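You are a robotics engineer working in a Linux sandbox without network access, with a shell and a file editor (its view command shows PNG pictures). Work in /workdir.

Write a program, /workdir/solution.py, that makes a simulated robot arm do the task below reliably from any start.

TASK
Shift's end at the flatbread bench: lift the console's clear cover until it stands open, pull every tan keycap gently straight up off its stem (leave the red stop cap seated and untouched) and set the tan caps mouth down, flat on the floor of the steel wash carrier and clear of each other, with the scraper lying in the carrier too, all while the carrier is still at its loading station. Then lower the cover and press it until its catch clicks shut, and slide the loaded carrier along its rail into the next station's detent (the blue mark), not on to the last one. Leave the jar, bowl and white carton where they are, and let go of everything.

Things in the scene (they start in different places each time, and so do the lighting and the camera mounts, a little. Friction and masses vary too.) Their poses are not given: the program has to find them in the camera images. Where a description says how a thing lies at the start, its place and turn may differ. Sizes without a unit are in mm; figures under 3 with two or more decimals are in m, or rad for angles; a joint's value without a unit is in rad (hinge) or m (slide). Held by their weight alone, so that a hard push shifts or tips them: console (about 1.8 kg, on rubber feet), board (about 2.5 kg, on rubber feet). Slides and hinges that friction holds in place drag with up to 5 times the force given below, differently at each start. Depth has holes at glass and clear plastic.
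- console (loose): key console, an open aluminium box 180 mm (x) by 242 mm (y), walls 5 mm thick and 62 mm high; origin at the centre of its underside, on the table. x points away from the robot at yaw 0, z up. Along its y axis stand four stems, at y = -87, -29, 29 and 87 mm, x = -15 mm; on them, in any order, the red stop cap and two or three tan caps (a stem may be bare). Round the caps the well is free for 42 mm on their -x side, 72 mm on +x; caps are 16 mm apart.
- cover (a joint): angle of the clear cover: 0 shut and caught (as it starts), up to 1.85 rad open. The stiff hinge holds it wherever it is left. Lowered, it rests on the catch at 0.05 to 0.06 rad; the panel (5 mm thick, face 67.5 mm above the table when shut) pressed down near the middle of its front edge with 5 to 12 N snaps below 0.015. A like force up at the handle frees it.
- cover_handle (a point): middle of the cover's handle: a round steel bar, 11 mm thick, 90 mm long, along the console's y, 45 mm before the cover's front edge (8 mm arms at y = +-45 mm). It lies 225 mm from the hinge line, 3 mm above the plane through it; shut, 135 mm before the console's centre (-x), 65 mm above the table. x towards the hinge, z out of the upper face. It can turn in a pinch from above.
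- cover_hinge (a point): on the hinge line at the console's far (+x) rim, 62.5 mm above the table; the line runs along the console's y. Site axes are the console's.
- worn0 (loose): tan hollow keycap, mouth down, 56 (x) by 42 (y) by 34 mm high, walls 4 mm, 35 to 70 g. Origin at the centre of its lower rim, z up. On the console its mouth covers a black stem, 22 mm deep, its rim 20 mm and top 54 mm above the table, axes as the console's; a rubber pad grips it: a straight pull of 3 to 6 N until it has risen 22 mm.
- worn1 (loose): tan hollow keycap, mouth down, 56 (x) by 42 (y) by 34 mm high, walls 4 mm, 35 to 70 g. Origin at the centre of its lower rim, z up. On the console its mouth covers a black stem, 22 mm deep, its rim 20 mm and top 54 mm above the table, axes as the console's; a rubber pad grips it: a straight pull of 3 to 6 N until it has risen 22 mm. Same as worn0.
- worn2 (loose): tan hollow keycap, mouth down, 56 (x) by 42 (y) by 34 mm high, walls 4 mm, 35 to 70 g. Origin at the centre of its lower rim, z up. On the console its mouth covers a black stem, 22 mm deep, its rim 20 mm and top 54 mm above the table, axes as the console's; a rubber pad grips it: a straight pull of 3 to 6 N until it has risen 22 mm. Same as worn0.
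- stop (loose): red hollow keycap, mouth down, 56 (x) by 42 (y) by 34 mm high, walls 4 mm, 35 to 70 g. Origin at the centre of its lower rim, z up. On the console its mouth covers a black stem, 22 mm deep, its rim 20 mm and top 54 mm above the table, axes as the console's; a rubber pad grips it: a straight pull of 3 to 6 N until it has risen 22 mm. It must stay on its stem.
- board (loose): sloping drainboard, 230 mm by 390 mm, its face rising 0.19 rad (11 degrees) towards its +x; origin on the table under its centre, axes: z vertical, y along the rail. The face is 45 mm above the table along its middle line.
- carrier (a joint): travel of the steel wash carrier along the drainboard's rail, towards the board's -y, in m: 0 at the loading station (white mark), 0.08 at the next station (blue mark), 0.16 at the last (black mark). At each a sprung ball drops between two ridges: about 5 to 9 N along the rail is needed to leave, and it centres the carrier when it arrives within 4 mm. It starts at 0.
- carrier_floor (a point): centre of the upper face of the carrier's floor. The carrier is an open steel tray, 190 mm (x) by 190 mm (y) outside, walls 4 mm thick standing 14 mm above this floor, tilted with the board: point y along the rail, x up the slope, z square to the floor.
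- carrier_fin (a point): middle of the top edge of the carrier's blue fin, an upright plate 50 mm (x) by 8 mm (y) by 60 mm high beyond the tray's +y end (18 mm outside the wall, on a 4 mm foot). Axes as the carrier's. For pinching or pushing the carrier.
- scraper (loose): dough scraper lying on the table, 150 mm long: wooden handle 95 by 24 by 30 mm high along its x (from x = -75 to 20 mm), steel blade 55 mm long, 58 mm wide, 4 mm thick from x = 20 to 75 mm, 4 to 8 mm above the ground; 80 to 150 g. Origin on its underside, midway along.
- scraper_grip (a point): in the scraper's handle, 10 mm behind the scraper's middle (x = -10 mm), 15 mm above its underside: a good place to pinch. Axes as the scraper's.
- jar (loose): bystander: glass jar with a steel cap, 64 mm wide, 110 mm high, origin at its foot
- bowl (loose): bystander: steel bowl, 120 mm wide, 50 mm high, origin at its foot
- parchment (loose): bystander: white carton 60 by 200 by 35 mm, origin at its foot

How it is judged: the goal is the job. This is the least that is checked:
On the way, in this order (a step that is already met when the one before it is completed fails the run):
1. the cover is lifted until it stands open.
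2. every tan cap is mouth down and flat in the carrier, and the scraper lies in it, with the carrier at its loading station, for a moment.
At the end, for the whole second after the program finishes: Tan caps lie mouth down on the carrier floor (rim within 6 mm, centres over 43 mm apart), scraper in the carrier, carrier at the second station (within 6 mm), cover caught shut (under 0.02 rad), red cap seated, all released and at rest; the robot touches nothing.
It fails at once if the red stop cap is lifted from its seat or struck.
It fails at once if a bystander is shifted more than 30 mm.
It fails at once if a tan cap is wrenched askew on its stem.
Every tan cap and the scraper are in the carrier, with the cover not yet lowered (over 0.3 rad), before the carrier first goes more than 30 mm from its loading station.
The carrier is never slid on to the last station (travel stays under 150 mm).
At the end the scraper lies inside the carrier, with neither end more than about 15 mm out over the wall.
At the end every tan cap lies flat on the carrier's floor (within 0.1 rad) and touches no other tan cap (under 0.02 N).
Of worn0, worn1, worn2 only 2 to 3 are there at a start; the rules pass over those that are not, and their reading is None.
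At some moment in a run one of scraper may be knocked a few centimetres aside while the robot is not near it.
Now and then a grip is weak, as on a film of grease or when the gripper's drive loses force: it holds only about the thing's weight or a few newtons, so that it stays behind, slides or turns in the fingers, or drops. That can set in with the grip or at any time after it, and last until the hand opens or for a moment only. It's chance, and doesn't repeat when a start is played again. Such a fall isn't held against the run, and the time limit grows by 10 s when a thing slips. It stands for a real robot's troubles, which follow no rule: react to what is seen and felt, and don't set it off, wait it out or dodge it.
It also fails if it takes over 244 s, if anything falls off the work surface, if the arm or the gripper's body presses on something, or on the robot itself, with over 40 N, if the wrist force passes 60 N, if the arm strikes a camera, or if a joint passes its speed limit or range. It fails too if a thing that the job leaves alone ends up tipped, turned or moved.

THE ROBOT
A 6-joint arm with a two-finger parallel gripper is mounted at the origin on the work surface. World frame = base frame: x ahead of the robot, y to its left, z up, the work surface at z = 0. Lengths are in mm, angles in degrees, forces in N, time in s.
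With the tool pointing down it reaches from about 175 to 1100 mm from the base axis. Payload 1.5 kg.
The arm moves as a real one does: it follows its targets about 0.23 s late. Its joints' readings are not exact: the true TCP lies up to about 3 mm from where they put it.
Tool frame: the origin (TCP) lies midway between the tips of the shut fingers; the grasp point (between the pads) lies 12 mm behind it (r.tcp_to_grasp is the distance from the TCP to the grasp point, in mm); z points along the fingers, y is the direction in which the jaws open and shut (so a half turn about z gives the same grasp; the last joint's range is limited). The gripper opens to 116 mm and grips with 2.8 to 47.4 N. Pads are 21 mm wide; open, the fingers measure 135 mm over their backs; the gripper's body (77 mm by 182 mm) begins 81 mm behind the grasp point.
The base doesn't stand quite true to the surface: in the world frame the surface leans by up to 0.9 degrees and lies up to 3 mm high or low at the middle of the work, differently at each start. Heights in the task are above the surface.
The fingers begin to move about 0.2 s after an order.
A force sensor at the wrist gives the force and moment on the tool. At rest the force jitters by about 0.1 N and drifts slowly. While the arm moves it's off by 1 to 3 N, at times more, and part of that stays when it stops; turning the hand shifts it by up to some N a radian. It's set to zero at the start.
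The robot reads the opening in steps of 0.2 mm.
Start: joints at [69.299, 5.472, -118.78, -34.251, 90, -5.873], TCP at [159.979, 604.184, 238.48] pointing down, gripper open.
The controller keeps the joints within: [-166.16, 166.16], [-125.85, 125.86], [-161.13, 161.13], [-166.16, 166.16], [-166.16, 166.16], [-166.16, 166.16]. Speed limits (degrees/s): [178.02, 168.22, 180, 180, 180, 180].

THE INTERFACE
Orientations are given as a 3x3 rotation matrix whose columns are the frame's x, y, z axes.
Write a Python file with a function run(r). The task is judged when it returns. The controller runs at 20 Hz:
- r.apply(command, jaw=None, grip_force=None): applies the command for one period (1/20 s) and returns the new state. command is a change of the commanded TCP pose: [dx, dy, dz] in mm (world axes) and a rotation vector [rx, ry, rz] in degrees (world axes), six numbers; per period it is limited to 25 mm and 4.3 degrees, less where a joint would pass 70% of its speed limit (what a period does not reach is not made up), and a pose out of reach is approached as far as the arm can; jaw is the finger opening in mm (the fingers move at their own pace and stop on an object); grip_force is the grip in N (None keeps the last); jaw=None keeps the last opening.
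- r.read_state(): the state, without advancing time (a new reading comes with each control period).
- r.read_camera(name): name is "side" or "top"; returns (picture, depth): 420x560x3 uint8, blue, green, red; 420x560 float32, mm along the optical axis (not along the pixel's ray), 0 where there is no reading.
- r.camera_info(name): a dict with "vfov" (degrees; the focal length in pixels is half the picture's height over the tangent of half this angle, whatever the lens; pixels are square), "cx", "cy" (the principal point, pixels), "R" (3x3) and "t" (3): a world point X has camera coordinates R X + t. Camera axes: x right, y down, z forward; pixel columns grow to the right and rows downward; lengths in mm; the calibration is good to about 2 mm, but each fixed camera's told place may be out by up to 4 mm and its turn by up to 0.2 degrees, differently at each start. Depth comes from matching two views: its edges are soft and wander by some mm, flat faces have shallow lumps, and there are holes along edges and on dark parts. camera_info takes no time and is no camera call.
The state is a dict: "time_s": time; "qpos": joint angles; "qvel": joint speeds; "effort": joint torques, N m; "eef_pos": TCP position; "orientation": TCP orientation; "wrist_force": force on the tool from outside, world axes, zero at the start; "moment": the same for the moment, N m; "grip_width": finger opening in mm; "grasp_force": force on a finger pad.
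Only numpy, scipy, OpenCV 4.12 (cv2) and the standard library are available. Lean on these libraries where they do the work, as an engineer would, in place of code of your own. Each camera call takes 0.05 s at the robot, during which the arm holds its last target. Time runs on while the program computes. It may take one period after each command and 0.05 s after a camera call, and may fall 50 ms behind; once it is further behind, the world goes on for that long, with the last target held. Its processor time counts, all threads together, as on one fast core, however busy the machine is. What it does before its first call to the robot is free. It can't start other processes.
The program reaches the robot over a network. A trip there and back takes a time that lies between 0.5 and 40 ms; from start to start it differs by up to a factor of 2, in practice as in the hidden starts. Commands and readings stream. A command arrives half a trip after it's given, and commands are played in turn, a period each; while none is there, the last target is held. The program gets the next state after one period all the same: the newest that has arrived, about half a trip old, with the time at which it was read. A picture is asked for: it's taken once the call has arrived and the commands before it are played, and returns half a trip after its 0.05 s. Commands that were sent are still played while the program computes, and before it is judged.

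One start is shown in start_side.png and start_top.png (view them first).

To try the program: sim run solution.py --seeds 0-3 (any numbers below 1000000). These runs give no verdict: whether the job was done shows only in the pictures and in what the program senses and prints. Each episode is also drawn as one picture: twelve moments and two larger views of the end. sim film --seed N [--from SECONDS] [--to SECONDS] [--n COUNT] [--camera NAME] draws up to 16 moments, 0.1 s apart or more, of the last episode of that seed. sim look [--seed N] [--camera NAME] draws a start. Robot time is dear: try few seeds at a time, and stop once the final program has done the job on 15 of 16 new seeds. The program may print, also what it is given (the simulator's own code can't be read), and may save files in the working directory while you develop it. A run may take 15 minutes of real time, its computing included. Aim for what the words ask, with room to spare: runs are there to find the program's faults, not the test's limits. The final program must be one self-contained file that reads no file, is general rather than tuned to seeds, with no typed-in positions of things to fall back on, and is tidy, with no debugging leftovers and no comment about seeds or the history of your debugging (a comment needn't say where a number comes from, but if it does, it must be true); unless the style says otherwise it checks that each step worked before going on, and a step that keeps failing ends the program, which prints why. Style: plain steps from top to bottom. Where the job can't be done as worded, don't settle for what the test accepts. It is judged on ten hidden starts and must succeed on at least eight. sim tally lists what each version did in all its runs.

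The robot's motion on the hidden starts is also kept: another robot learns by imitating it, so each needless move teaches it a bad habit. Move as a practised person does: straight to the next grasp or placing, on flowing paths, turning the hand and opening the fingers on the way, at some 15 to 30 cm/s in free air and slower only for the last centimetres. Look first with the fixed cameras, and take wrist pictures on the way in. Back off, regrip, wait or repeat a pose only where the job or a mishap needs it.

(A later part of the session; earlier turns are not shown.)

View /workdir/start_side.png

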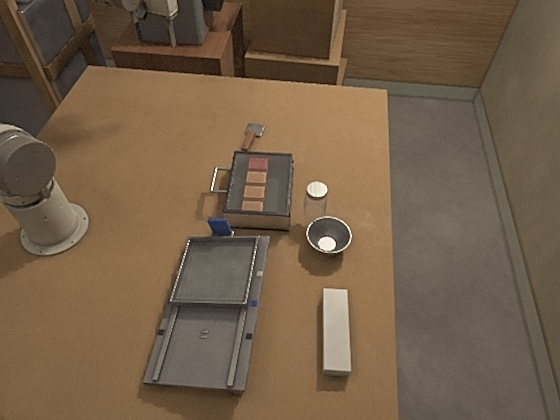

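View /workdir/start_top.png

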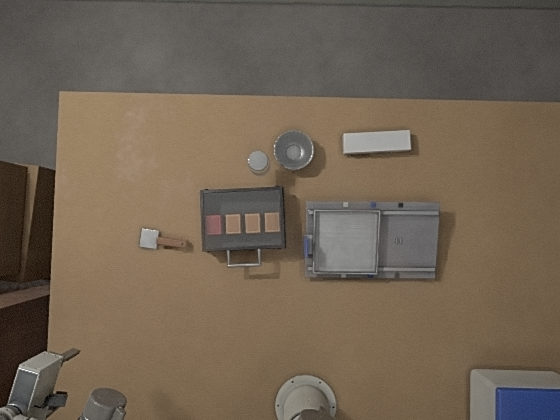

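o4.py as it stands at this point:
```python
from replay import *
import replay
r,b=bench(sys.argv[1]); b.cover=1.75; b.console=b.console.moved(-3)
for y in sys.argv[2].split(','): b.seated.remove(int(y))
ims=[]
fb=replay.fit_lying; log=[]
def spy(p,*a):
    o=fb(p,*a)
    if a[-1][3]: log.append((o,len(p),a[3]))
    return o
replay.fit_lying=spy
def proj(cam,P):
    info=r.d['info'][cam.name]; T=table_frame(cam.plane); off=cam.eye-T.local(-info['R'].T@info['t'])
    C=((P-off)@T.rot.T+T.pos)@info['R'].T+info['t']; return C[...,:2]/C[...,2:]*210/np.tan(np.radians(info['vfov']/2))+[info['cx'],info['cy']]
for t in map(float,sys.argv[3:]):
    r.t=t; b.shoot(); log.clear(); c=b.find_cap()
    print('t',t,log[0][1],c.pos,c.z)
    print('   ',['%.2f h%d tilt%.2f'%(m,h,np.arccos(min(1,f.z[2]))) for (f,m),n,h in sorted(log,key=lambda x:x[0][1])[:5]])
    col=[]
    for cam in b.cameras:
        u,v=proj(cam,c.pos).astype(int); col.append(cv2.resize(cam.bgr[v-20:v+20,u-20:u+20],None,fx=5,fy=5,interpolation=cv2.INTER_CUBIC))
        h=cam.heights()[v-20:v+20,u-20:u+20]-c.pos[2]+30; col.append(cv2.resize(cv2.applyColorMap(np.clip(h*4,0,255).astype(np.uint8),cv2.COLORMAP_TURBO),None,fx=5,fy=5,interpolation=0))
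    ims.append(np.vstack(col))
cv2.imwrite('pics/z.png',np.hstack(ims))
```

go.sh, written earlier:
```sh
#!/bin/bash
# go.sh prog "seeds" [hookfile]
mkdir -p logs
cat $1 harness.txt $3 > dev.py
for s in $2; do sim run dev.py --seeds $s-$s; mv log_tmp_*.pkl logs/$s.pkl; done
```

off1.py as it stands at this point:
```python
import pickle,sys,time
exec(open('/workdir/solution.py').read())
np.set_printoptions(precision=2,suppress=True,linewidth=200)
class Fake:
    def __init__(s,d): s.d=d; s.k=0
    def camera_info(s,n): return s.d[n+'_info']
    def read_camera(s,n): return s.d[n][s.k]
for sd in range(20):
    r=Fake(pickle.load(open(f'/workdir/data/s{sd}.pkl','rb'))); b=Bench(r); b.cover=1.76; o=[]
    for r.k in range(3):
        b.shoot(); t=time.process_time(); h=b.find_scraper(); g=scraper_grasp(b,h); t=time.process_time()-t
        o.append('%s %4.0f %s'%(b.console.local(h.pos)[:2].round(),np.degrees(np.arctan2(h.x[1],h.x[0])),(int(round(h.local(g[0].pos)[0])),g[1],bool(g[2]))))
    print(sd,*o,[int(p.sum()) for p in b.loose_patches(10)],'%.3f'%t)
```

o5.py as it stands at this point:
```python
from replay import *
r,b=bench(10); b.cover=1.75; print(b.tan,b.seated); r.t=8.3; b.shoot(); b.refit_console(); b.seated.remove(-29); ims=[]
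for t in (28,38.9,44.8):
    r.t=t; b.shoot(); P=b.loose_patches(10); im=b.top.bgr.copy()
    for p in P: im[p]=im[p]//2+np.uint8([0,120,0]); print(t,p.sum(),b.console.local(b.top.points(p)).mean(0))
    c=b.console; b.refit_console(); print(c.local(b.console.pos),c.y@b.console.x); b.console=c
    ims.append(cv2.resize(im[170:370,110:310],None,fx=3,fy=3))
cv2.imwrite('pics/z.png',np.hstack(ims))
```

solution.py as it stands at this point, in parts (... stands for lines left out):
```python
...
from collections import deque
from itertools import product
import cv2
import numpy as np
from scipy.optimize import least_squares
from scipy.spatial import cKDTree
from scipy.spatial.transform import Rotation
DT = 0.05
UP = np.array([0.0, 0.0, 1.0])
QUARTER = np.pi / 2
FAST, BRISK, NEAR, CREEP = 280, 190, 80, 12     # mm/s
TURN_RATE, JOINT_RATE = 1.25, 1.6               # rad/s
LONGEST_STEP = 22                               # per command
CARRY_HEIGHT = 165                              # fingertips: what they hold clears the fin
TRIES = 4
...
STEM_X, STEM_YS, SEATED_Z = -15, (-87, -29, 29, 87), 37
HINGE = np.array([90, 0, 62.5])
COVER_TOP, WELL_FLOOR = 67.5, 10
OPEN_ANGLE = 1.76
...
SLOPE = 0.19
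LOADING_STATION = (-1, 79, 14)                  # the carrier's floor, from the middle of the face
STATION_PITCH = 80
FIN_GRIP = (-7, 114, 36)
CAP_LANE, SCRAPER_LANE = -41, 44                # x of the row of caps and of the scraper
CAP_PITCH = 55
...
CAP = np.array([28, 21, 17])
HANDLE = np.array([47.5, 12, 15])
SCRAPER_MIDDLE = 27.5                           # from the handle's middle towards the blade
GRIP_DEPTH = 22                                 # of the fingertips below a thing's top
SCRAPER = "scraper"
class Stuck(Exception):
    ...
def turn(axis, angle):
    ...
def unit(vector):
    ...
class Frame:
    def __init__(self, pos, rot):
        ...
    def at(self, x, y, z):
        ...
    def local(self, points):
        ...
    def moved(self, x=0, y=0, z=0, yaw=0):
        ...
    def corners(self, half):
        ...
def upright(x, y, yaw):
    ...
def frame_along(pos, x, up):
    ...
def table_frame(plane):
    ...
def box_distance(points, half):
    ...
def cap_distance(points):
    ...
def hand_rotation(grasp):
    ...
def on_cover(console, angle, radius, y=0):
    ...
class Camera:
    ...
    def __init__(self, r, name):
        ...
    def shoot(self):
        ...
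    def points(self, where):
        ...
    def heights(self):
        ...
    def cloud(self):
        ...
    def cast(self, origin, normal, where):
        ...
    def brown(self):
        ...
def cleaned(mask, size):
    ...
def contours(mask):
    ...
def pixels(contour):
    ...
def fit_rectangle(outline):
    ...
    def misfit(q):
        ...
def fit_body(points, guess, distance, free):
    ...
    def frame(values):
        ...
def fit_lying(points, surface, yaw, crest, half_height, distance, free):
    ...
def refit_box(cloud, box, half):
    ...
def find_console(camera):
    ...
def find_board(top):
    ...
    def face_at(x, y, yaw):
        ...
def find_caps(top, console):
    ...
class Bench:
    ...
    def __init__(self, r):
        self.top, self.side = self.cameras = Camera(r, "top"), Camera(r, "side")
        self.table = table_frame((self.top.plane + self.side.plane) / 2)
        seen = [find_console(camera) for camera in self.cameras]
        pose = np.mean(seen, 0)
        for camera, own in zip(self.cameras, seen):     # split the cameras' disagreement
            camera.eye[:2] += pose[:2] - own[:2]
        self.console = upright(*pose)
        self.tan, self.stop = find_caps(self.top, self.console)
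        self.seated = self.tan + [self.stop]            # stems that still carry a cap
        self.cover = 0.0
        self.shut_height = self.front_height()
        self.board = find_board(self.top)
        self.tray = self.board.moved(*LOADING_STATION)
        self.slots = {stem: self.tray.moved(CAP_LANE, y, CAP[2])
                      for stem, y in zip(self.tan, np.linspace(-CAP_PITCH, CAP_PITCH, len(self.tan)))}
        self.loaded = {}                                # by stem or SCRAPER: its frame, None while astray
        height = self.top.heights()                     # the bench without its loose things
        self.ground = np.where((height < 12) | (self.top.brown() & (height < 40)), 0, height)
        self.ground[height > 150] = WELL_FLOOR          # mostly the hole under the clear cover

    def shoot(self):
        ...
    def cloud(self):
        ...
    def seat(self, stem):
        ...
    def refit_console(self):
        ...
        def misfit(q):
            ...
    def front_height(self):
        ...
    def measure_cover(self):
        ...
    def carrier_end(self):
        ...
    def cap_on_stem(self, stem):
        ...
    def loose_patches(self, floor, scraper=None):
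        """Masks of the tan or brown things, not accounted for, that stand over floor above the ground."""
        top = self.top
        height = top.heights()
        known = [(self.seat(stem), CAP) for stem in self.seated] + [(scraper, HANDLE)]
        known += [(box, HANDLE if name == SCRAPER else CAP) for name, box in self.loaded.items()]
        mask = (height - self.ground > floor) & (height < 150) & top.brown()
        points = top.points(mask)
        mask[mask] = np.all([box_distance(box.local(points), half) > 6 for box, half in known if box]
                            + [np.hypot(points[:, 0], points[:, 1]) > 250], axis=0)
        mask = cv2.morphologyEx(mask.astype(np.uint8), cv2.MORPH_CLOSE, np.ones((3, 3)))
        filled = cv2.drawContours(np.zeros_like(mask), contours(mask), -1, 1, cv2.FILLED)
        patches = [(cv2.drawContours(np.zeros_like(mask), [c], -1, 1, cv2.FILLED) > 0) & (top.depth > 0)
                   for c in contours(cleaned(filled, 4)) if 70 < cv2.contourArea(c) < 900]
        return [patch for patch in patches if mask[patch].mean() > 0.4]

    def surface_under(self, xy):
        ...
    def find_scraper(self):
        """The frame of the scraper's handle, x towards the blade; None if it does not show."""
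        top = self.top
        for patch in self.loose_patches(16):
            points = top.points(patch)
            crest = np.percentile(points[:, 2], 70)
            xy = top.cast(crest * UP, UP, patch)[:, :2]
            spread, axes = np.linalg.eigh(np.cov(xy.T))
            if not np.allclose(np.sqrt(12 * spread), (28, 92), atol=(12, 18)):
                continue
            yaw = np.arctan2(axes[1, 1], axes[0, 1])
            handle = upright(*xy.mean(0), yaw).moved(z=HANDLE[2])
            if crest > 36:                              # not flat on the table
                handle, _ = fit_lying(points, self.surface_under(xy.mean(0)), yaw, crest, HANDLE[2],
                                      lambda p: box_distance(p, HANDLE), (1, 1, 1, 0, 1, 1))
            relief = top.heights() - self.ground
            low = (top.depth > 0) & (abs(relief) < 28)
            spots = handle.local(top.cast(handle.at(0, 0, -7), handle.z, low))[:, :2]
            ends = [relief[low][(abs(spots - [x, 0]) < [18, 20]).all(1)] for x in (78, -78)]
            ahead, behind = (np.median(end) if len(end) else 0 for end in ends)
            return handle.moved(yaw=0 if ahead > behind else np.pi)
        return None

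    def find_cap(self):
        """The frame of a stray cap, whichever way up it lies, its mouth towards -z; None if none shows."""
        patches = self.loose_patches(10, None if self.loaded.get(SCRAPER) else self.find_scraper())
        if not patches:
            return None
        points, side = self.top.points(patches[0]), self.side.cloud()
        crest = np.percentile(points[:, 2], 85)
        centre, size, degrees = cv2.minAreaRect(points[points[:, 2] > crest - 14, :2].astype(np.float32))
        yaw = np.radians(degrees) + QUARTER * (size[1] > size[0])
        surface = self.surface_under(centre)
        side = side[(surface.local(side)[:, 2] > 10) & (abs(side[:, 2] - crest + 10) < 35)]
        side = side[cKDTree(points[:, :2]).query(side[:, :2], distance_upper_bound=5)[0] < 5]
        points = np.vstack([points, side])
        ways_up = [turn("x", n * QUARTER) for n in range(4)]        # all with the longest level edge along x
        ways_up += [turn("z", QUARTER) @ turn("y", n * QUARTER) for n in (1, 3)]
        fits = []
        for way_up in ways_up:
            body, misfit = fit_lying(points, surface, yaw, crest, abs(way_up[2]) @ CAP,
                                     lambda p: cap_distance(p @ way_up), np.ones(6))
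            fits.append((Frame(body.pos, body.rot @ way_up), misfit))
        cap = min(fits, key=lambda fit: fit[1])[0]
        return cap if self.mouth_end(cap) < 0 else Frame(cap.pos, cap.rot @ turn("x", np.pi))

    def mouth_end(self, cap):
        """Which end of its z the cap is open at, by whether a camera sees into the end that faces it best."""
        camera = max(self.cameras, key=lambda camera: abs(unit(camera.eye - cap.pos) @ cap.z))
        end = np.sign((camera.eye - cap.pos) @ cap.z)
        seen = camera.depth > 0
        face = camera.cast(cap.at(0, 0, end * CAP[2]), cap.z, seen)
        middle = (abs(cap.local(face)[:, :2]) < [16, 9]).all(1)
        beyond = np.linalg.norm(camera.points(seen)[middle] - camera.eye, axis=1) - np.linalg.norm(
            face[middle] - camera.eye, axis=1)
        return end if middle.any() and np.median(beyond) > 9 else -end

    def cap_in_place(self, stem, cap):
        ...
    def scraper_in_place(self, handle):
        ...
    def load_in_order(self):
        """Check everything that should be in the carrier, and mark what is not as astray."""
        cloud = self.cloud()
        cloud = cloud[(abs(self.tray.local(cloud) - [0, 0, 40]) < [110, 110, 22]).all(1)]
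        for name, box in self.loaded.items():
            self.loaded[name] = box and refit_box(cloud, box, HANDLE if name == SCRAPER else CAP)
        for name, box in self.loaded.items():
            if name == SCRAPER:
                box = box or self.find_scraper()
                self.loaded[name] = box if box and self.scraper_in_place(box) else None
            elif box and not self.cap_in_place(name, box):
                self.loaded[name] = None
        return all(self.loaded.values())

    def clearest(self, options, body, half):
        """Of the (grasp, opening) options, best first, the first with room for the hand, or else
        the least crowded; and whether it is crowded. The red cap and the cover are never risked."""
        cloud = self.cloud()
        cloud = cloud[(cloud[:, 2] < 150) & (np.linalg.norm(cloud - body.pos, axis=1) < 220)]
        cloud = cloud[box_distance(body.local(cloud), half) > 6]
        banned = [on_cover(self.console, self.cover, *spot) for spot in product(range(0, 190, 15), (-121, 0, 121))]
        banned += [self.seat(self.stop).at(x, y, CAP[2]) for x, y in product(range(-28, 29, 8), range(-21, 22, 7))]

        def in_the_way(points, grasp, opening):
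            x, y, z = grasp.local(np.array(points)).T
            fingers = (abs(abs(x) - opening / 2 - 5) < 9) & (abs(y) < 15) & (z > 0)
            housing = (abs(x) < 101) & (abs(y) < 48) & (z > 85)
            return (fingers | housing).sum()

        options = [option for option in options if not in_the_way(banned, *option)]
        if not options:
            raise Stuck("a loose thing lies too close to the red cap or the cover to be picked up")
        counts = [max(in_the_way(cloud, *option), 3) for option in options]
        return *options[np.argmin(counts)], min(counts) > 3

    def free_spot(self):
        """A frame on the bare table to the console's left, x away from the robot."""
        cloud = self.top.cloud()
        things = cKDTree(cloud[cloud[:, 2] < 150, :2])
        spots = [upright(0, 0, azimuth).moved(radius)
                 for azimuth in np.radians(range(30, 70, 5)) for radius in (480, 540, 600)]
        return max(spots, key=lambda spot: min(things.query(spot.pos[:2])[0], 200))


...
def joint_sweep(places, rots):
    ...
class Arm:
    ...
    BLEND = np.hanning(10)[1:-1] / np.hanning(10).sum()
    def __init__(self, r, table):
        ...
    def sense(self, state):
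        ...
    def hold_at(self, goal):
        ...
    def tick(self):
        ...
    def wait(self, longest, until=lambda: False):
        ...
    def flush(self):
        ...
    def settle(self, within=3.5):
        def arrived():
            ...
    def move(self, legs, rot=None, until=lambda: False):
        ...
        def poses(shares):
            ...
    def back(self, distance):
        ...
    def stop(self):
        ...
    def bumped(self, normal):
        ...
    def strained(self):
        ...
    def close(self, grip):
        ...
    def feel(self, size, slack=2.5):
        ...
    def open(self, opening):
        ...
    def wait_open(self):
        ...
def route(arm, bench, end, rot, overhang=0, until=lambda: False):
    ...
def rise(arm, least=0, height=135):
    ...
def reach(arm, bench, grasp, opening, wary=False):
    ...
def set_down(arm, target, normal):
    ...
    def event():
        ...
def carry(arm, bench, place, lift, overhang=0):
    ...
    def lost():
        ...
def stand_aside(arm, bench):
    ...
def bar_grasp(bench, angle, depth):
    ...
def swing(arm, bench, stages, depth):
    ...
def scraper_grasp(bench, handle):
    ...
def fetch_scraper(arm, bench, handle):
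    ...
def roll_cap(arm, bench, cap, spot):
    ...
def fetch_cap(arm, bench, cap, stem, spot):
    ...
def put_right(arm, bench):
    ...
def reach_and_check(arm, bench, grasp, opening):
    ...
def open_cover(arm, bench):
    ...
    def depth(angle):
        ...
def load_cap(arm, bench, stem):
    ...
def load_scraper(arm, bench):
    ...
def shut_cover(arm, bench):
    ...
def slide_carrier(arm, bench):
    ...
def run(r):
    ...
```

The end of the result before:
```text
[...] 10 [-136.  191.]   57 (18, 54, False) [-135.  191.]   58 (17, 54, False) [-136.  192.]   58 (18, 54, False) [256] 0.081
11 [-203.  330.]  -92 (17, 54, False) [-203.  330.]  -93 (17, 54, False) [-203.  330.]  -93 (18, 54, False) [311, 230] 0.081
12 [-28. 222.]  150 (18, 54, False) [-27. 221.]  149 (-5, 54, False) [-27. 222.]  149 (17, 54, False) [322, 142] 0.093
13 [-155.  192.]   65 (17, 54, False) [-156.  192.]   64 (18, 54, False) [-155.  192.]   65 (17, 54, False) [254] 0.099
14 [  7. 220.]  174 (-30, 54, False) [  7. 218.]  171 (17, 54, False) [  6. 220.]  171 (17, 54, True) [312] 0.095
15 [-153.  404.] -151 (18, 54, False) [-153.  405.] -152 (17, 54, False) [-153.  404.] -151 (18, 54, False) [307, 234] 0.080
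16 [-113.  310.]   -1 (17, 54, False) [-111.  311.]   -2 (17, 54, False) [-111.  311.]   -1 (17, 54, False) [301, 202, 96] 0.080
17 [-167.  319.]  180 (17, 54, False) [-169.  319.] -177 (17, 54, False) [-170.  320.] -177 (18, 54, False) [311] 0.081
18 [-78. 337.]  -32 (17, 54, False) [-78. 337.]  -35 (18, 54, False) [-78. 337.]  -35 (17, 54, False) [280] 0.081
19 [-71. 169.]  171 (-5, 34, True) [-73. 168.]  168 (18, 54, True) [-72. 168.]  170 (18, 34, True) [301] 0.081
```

```bash
cd /workdir; cat > o6.py <<'E'
exec(open('off1.py').read().split("for sd")[0])
import cProfile,pstats
ims=[]
for sd in (4,5,8,11,15,16):
    r=Fake(pickle.load(open(f'/workdir/data/s{sd}.pkl','rb'))); b=Bench(r); r.k=2; b.shoot(); im=b.top.bgr.copy()
    for p in b.loose_patches(10): im[p]=(0,255,0); print(sd,p.sum(),b.top.points(p).mean(0))
    ims.append(im)
cv2.imwrite('pics/z.png',np.vstack([np.hstack(ims[:3]),np.hstack(ims[3:])]))
cProfile.run('for i in range(10): h=b.find_scraper(); scraper_grasp(b,h)','/tmp/p'); pstats.Stats('/tmp/p').sort_stats('cumtime').print_stats(14)
E
python3 o6.py | cut -c1-150
```

View /workdir/pics/z.png

```text
4 306 [493.88 432.17  22.14]
4 152 [ 103.37 -491.92   37.71]
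5 308 [588.7  392.41  23.5 ]
5 106 [ 126.65 -520.53   61.2 ]
8 294 [471.   415.28  24.46]
8 238 [  71.85 -495.07   32.4 ]
8 175 [417.82 230.01  39.78]
11 311 [401.54 458.99  22.82]
11 230 [  71.57 -491.56   34.11]
15 307 [436.43 515.41  23.63]
15 234 [  65.74 -487.72   35.21]
16 301 [447.27 462.62  21.93]
16 202 [  69.42 -494.83   32.2 ]
16 96 [ 129.55 -629.82   49.44]
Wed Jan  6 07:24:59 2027    /tmp/p

         26943 function calls in 0.220 seconds

   Ordered by: cumulative time
   List reduced from 187 to 14 due to restriction <14>

   ncalls  tottime  percall  cumtime  percall filename:lineno(function)
        1    0.000    0.000    0.220    0.220 {built-in method builtins.exec}
        1    0.000    0.000    0.220    0.220 <string>:1(<module>)
       10    0.038    0.004    0.158    0.016 <string>:389(find_scraper)
       10    0.000    0.000    0.062    0.006 <string>:761(scraper_grasp)
       10    0.004    0.000    0.057    0.006 <string>:478(clearest)
      660    0.041    0.000    0.041    0.000 {method 'reduce' of 'numpy.ufunc' objects}
       20    0.034    0.002    0.034    0.002 <string>:155(cast)
       20    0.000    0.000    0.031    0.002 {method 'all' of 'numpy.ndarray' objects}
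       10    0.004    0.000    0.031    0.003 <string>:360(loose_patches)
       10    0.000    0.000    0.024    0.002 <string>:305(cloud)
       20    0.001    0.000    0.024    0.001 <string>:151(cloud)
       40    0.021    0.001    0.021    0.001 <string>:144(points)
       40    0.013    0.000    0.013    0.000 <string>:147(heights)
```

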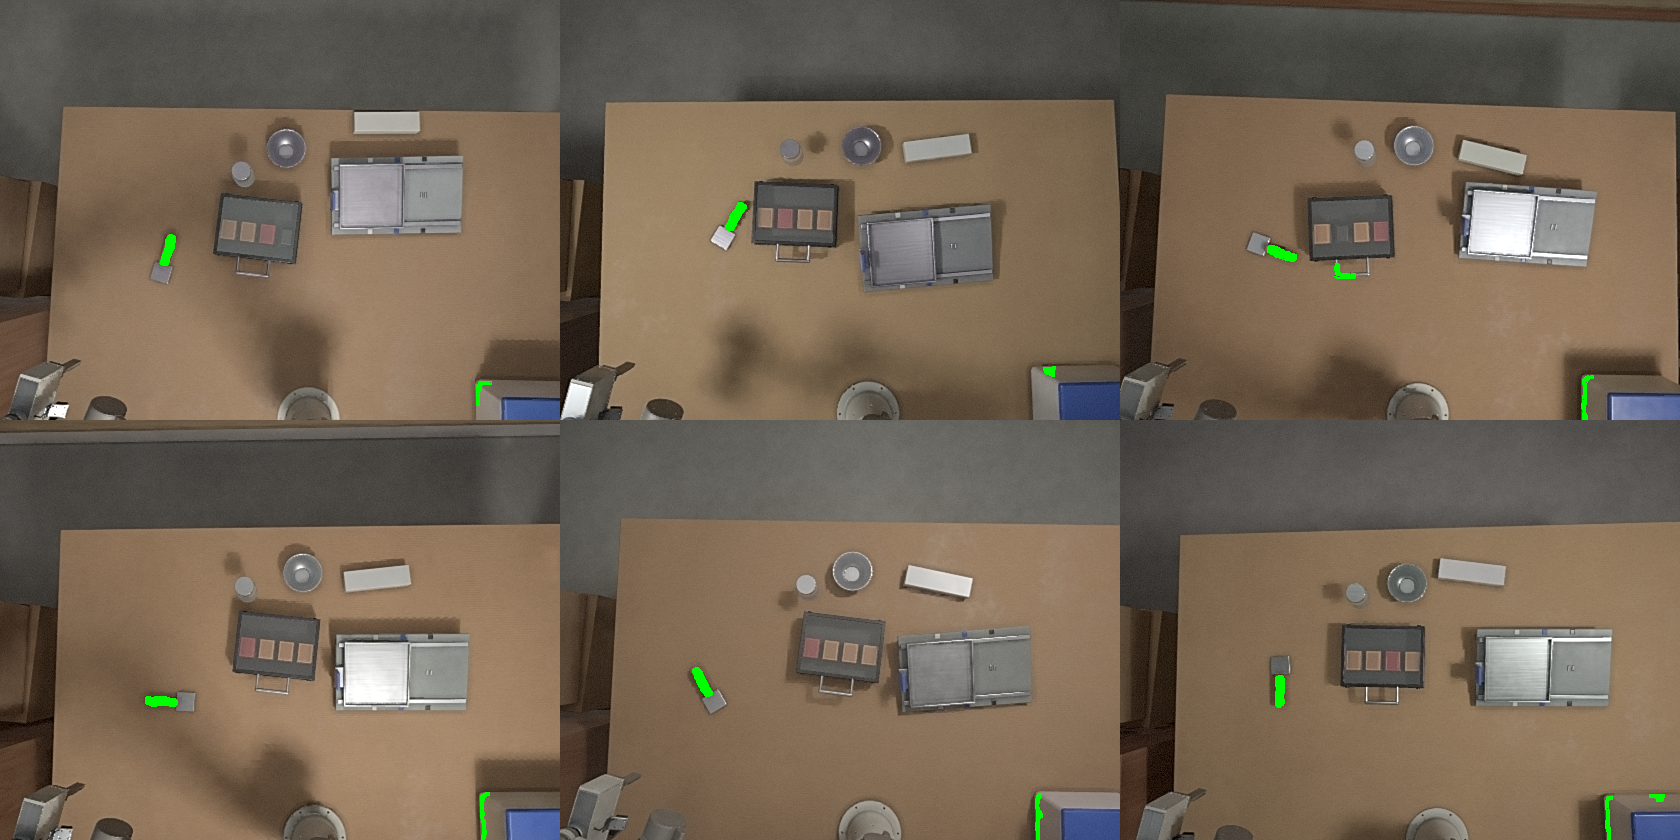

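```bash
cd /workdir; python3 - <<'E'
s=open('solution.py').read()
def rep(a,b):
    global s
    assert s.count(a)==1,(s.count(a),a); s=s.replace(a,b)
rep('''        self.ground = np.where((height < 12) | (self.top.brown() & (height < 40)), 0, height)
        self.ground[height > 150] = WELL_FLOOR          # mostly the hole under the clear cover
''','''        self.ground = np.where(self.top.depth == 0, WELL_FLOOR, np.where(height < 12, 0, height))
        low = (self.ground > 0) & (height < 42)
        self.ground[low] *= self.console.local(self.top.points(low))[:, 1] < 125        # rubs out the scraper
''')
rep("+ [np.hypot(points[:, 0], points[:, 1]) > 250], axis=0)","+ [(np.hypot(points[:, 0], points[:, 1]) > 250) & (points[:, 0] > 140)], axis=0)")
rep("low = (top.depth > 0) & (abs(relief) < 28)","low = (cv2.dilate(patch.astype(np.uint8), np.ones((45, 45))) > 0) & (abs(relief) < 28)")
rep('''        cloud = self.cloud()
        cloud = cloud[(cloud[:, 2] < 150) & (np.linalg.norm(cloud - body.pos, axis=1) < 220)]
        cloud = cloud[box_distance(body.local(cloud), half) > 6]
''','''        cloud = self.top.cloud()
        cloud = cloud[(cloud[:, 2] < 150) & (np.linalg.norm(cloud - body.pos, axis=1) < 220)]
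        wall = [self.console.at(x, 121, 62) for x in range(-90, 91, 2)]     # which the arm may be hiding
        cloud = np.vstack([cloud[box_distance(body.local(cloud), half) > 8], wall])
''')
rep("(abs(y) < 15) & (z > 0)","(abs(y) < 15) & (z > 3)")
rep("max(in_the_way(cloud, *option), 3)","max(in_the_way(cloud, *option), 5)"); rep("min(counts) > 3","min(counts) > 5")
# best-fitting patch
i=s.index("    def find_cap(self)"); j=s.index("    def mouth_end")
s=s[:i]+'''    def fit_cap(self, patch):
        """The frame that best fits a patch as a cap, whichever way up it lies, and the misfit."""
        points, side = self.top.points(patch), self.side.cloud()
        crest = np.percentile(points[:, 2], 85)
        centre, size, degrees = cv2.minAreaRect(points[points[:, 2] > crest - 14, :2].astype(np.float32))
        if min(size) < 22 or max(size) > 85:
            return None, np.inf
        yaw = np.radians(degrees) + QUARTER * (size[1] > size[0])
        surface = self.surface_under(centre)
        side = side[(surface.local(side)[:, 2] > 10) & (abs(side[:, 2] - crest + 10) < 35)]
        side = side[cKDTree(points[:, :2]).query(side[:, :2], distance_upper_bound=5)[0] < 5]
        points = np.vstack([points, side])
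        ways_up = [turn("x", n * QUARTER) for n in range(4)]        # all with the longest level edge along x
        ways_up += [turn("z", QUARTER) @ turn("y", n * QUARTER) for n in (1, 3)]
        fits = []
        for way_up in ways_up:
            body, misfit = fit_lying(points, surface, yaw, crest, abs(way_up[2]) @ CAP,
                                     lambda p: cap_distance(p @ way_up), np.ones(6))
            fits.append((Frame(body.pos, body.rot @ way_up), misfit))
        return min(fits, key=lambda fit: fit[1])

    def find_cap(self):
        """The frame of a stray cap, its mouth towards -z; None if none shows."""
        for patch in self.loose_patches(10, self.loaded.get(SCRAPER) or self.find_scraper()):
            cap, misfit = self.fit_cap(patch)
            if misfit < 6:
                return cap if self.mouth_end(cap) < 0 else Frame(cap.pos, cap.rot @ turn("x", np.pi))
        return None

'''+s[j:]
open('solution.py','w').write(s)
E
wc -l solution.py; python3 off1.py;  python3 o4.py roll9 -87 19.6 29.1 39 50.1 59.5 72.2 | grep ^t; python3 o4.py 8 -29 17.4 30.1 | grep ^t
./go.sh solution.py 11 h2.txt;  ./go.sh solution.py 10 h.txt
```

```text
1011 solution.py
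0 [-55. 217.]  172 (18, 54, False) [-59. 215.]  175 (18, 54, False) [-56. 216.]  172 (17, 54, False) [328] 0.010
1 [ 53. 190.] -166 (18, 54, False) [ 51. 190.] -165 (17, 54, False) [ 52. 191.] -166 (18, 54, False) [303] 0.010
2 [-140.  262.] -101 (18, 54, False) [-139.  265.] -100 (17, 54, False) [-140.  265.] -101 (17, 54, False) [308] 0.011
3 [ -5. 292.] -102 (17, 54, False) [ -5. 292.] -101 (18, 54, False) [ -6. 292.] -103 (18, 54, False) [325] 0.011
4 [-95. 265.]  165 (18, 54, False) [-95. 265.]  166 (18, 54, False) [-95. 264.]  166 (17, 54, False) [306] 0.010
5 [-13. 180.]  150 (17, 54, False) [-12. 179.]  149 (18, 54, False) [-13. 180.]  151 (18, 54, False) [308] 0.011
6 [-103.  211.]  169 (17, 54, False) [-105.  211.]  168 (17, 54, False) [-103.  213.]  170 (18, 54, False) [319] 0.011
7 [-54. 239.] -152 (17, 54, False) [-54. 239.] -156 (17, 54, False) [-55. 238.] -156 (18, 54, False) [321] 0.010
8 [-67. 211.]   70 (17, 54, False) [-66. 211.]   70 (17, 54, False) [-66. 211.]   71 (18, 54, False) [294] 0.011
9 [-42. 414.] -146 (17, 54, False) [-42. 412.] -142 (17, 54, False) [-42. 413.] -142 (18, 54, False) [297] 0.010
10 [-136.  191.]   57 (18, 54, False) [-135.  191.]   58 (17, 54, False) [-136.  192.]   58 (18, 54, False) [256] 0.011
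11 [-203.  330.]  -92 (17, 54, False) [-203.  330.]  -93 (17, 54, False) [-203.  330.]  -93 (18, 54, False) [311] 0.010
12 [-28. 222.]  150 (18, 54, False) [-27. 221.]  149 (17, 54, False) [-27. 222.]  149 (17, 54, False) [322] 0.011
13 [-155.  192.]   65 (17, 54, False) [-156.  192.]   64 (18, 54, False) [-155.  192.]   65 (17, 54, False) [254] 0.010
14 [  7. 220.]  174 (17, 54, False) [  7. 218.]  171 (17, 54, False) [  6. 220.]  171 (17, 54, False) [312] 0.011
15 [-153.  404.] -151 (18, 54, False) [-153.  405.] -152 (17, 54, False) [-153.  404.] -151 (18, 54, False) [307] 0.010
16 [-113.  310.]   -1 (17, 54, False) [-111.  311.]   -2 (17, 54, False) [-111.  311.]   -1 (17, 54, False) [301] 0.011
17 [-167.  319.]  180 (17, 54, False) [-169.  319.] -177 (17, 54, False) [-170.  320.] -177 (18, 54, False) [311] 0.010
18 [-78. 337.]  -32 (17, 54, False) [-78. 337.]  -35 (18, 54, False) [-78. 337.]  -35 (17, 54, False) [280] 0.011
19 [-71. 169.]  171 (17, 54, False) [-73. 168.]  168 (18, 54, False) [-72. 168.]  170 (18, 42, False) [301] 0.010
t 19.6 600 [203.97 436.39  16.65] [0. 0. 1.]
t 29.1 588 [192.8  441.39  20.83] [ 0.87 -0.49  0.  ]
t 39.0 582 [181.48 450.29  16.44] [ 0. -0. -1.]
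t 50.1 576 [342.64 338.85  17.38] [ 0. -0. -1.]
t 59.5 445 [334.35 349.71  20.2 ] [-0.63  0.78 -0.  ]
t 72.2 783 [ 533.04 -269.68   71.94] [-0.18  0.98 -0.02]
t 17.4 808 [459.53 -86.86  29.6 ] [-0.1   0.34  0.93]
t 30.1 541 [345.55 490.44  16.93] [0. 0. 1.]
seed 11: ran (76.83 s)
  peaks (forces smoothed over 0.04 s; joint_speed as a share of its limit): {'wrist_N': 30.64, 'joint_speed': 0.41}
  printed:
    4.8 INJECT ('bar', '1', '0.5', '0.9') [432. 122.  39.]
    6.1 measure_cover 0.034
    The cover stayed at 0.03 rad: taking the handle again.
    13.1 measure_cover 1.753
    17.0 INJECT ('cap', '1', '0.2', '0.9') [539.  22.  32.]
    A cap slipped: looking for it.
    18.5 cap_on_stem 4.18059530222029
    23.0 INJECT ('cap', '2', '2.3') [ 439. -208.  157.]
    23.5 set_down (np.False_, array([-10.2,   5. ,  54.2]))
    A cap slipped: looking for it.
    23.8 cap_on_stem None
    26.3 cap_on_stem None
    A cap slipped: looking for it.
    31.4 cap_on_stem 0.9331983954780938
    44.9 find_scraper (array([-222.,  365.,   15.]), array([-0.13, -0.99,  0.  ]))
    47.1 find_scraper (array([-221.,  363.,   15.]), array([-0.13, -0.99,  0.  ]))
    60.1 INJECT ('bar', '3', '0.3', '3') [471. 118. 179.]
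    64.1 measure_cover 0.124
    The cover stayed at 0.12 rad: taking the handle again.
    65.5 load_in_order ['[-64 -61  18] tilt0.00 yaw-2', '[-40   0  18] tilt0.00 yaw2', '[-38  55  17] tilt0.00 yaw3', '[47 35 15] tilt0.00 yaw-87']
    68.9 measure_cover -0.011
    68.9 carrier_end -18.7
    71.4 load_in_order ['[-64 -62  18] tilt0.00 yaw1', '[-41   0  17] tilt0.00 yaw1', '[-39  55  18] tilt0.00 yaw0', '[46 34 15] tilt0.00 yaw-87']
    75.4 carrier_end -102.6
    Done.
seed 11 drawn, picture: /workdir/pics/film_37_11.png
1 run
seed 10: ran (64.74 s, 0.72 s of it while the program computed)
  peaks (forces smoothed over 0.04 s; joint_speed as a share of its limit): {'wrist_N': 18.12, 'joint_speed': 0.46}
  printed:
    8.3 measure_cover 1.768
    18.8 find_scraper (array([-134.,  192.,   15.]), array([0.53, 0.85, 0.  ]))
    18.8 find_cap (array([203., 439.,  18.]), array([0., 0., 1.]), array([0.42, 0.91, 0.  ]))
    --- now on its side
    28.3 load_in_order [None]
    28.3 find_scraper (array([-133.,  196.,   15.]), array([0.54, 0.84, 0.  ]))
    28.3 find_cap (array([199., 446.,  22.]), array([ 0.9 , -0.45,  0.  ]), array([0.45, 0.9 , 0.  ]))
    39.4 load_in_order [None]
    39.4 find_scraper (array([-135.,  193.,   15.]), array([0.54, 0.84, 0.  ]))
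    39.4 find_cap (array([349., 495.,  22.]), array([ 0.79, -0.61,  0.  ]), array([0.61, 0.79, 0.  ]))
    46.9 set_down (False, array([ 0.6,  1.1, -6.8]))
    49.4 load_in_order [None]
    49.4 find_scraper (array([-102.,  266.,   15.]), array([0.48, 0.88, 0.  ]))
    49.4 find_cap (array([350., 500.,  17.]), array([0., 0., 1.]), array([0.58, 0.82, 0.  ]))
    60.3 set_down (np.False_, array([ 1.2, -0.4,  7. ]))
    62.9 load_in_order [None]
    62.9 find_scraper (array([-102.,  269.,   15.]), array([0.47, 0.88, 0.  ]))
    62.9 find_cap (array([ 571., -318.,   68.]), array([-0.19,  0.01,  0.98]), array([-0.98,  0.01, -0.19]))
    True
    Stopped: test over.
seed 10 drawn, picture: /workdir/pics/film_38_10.png
1 run
```

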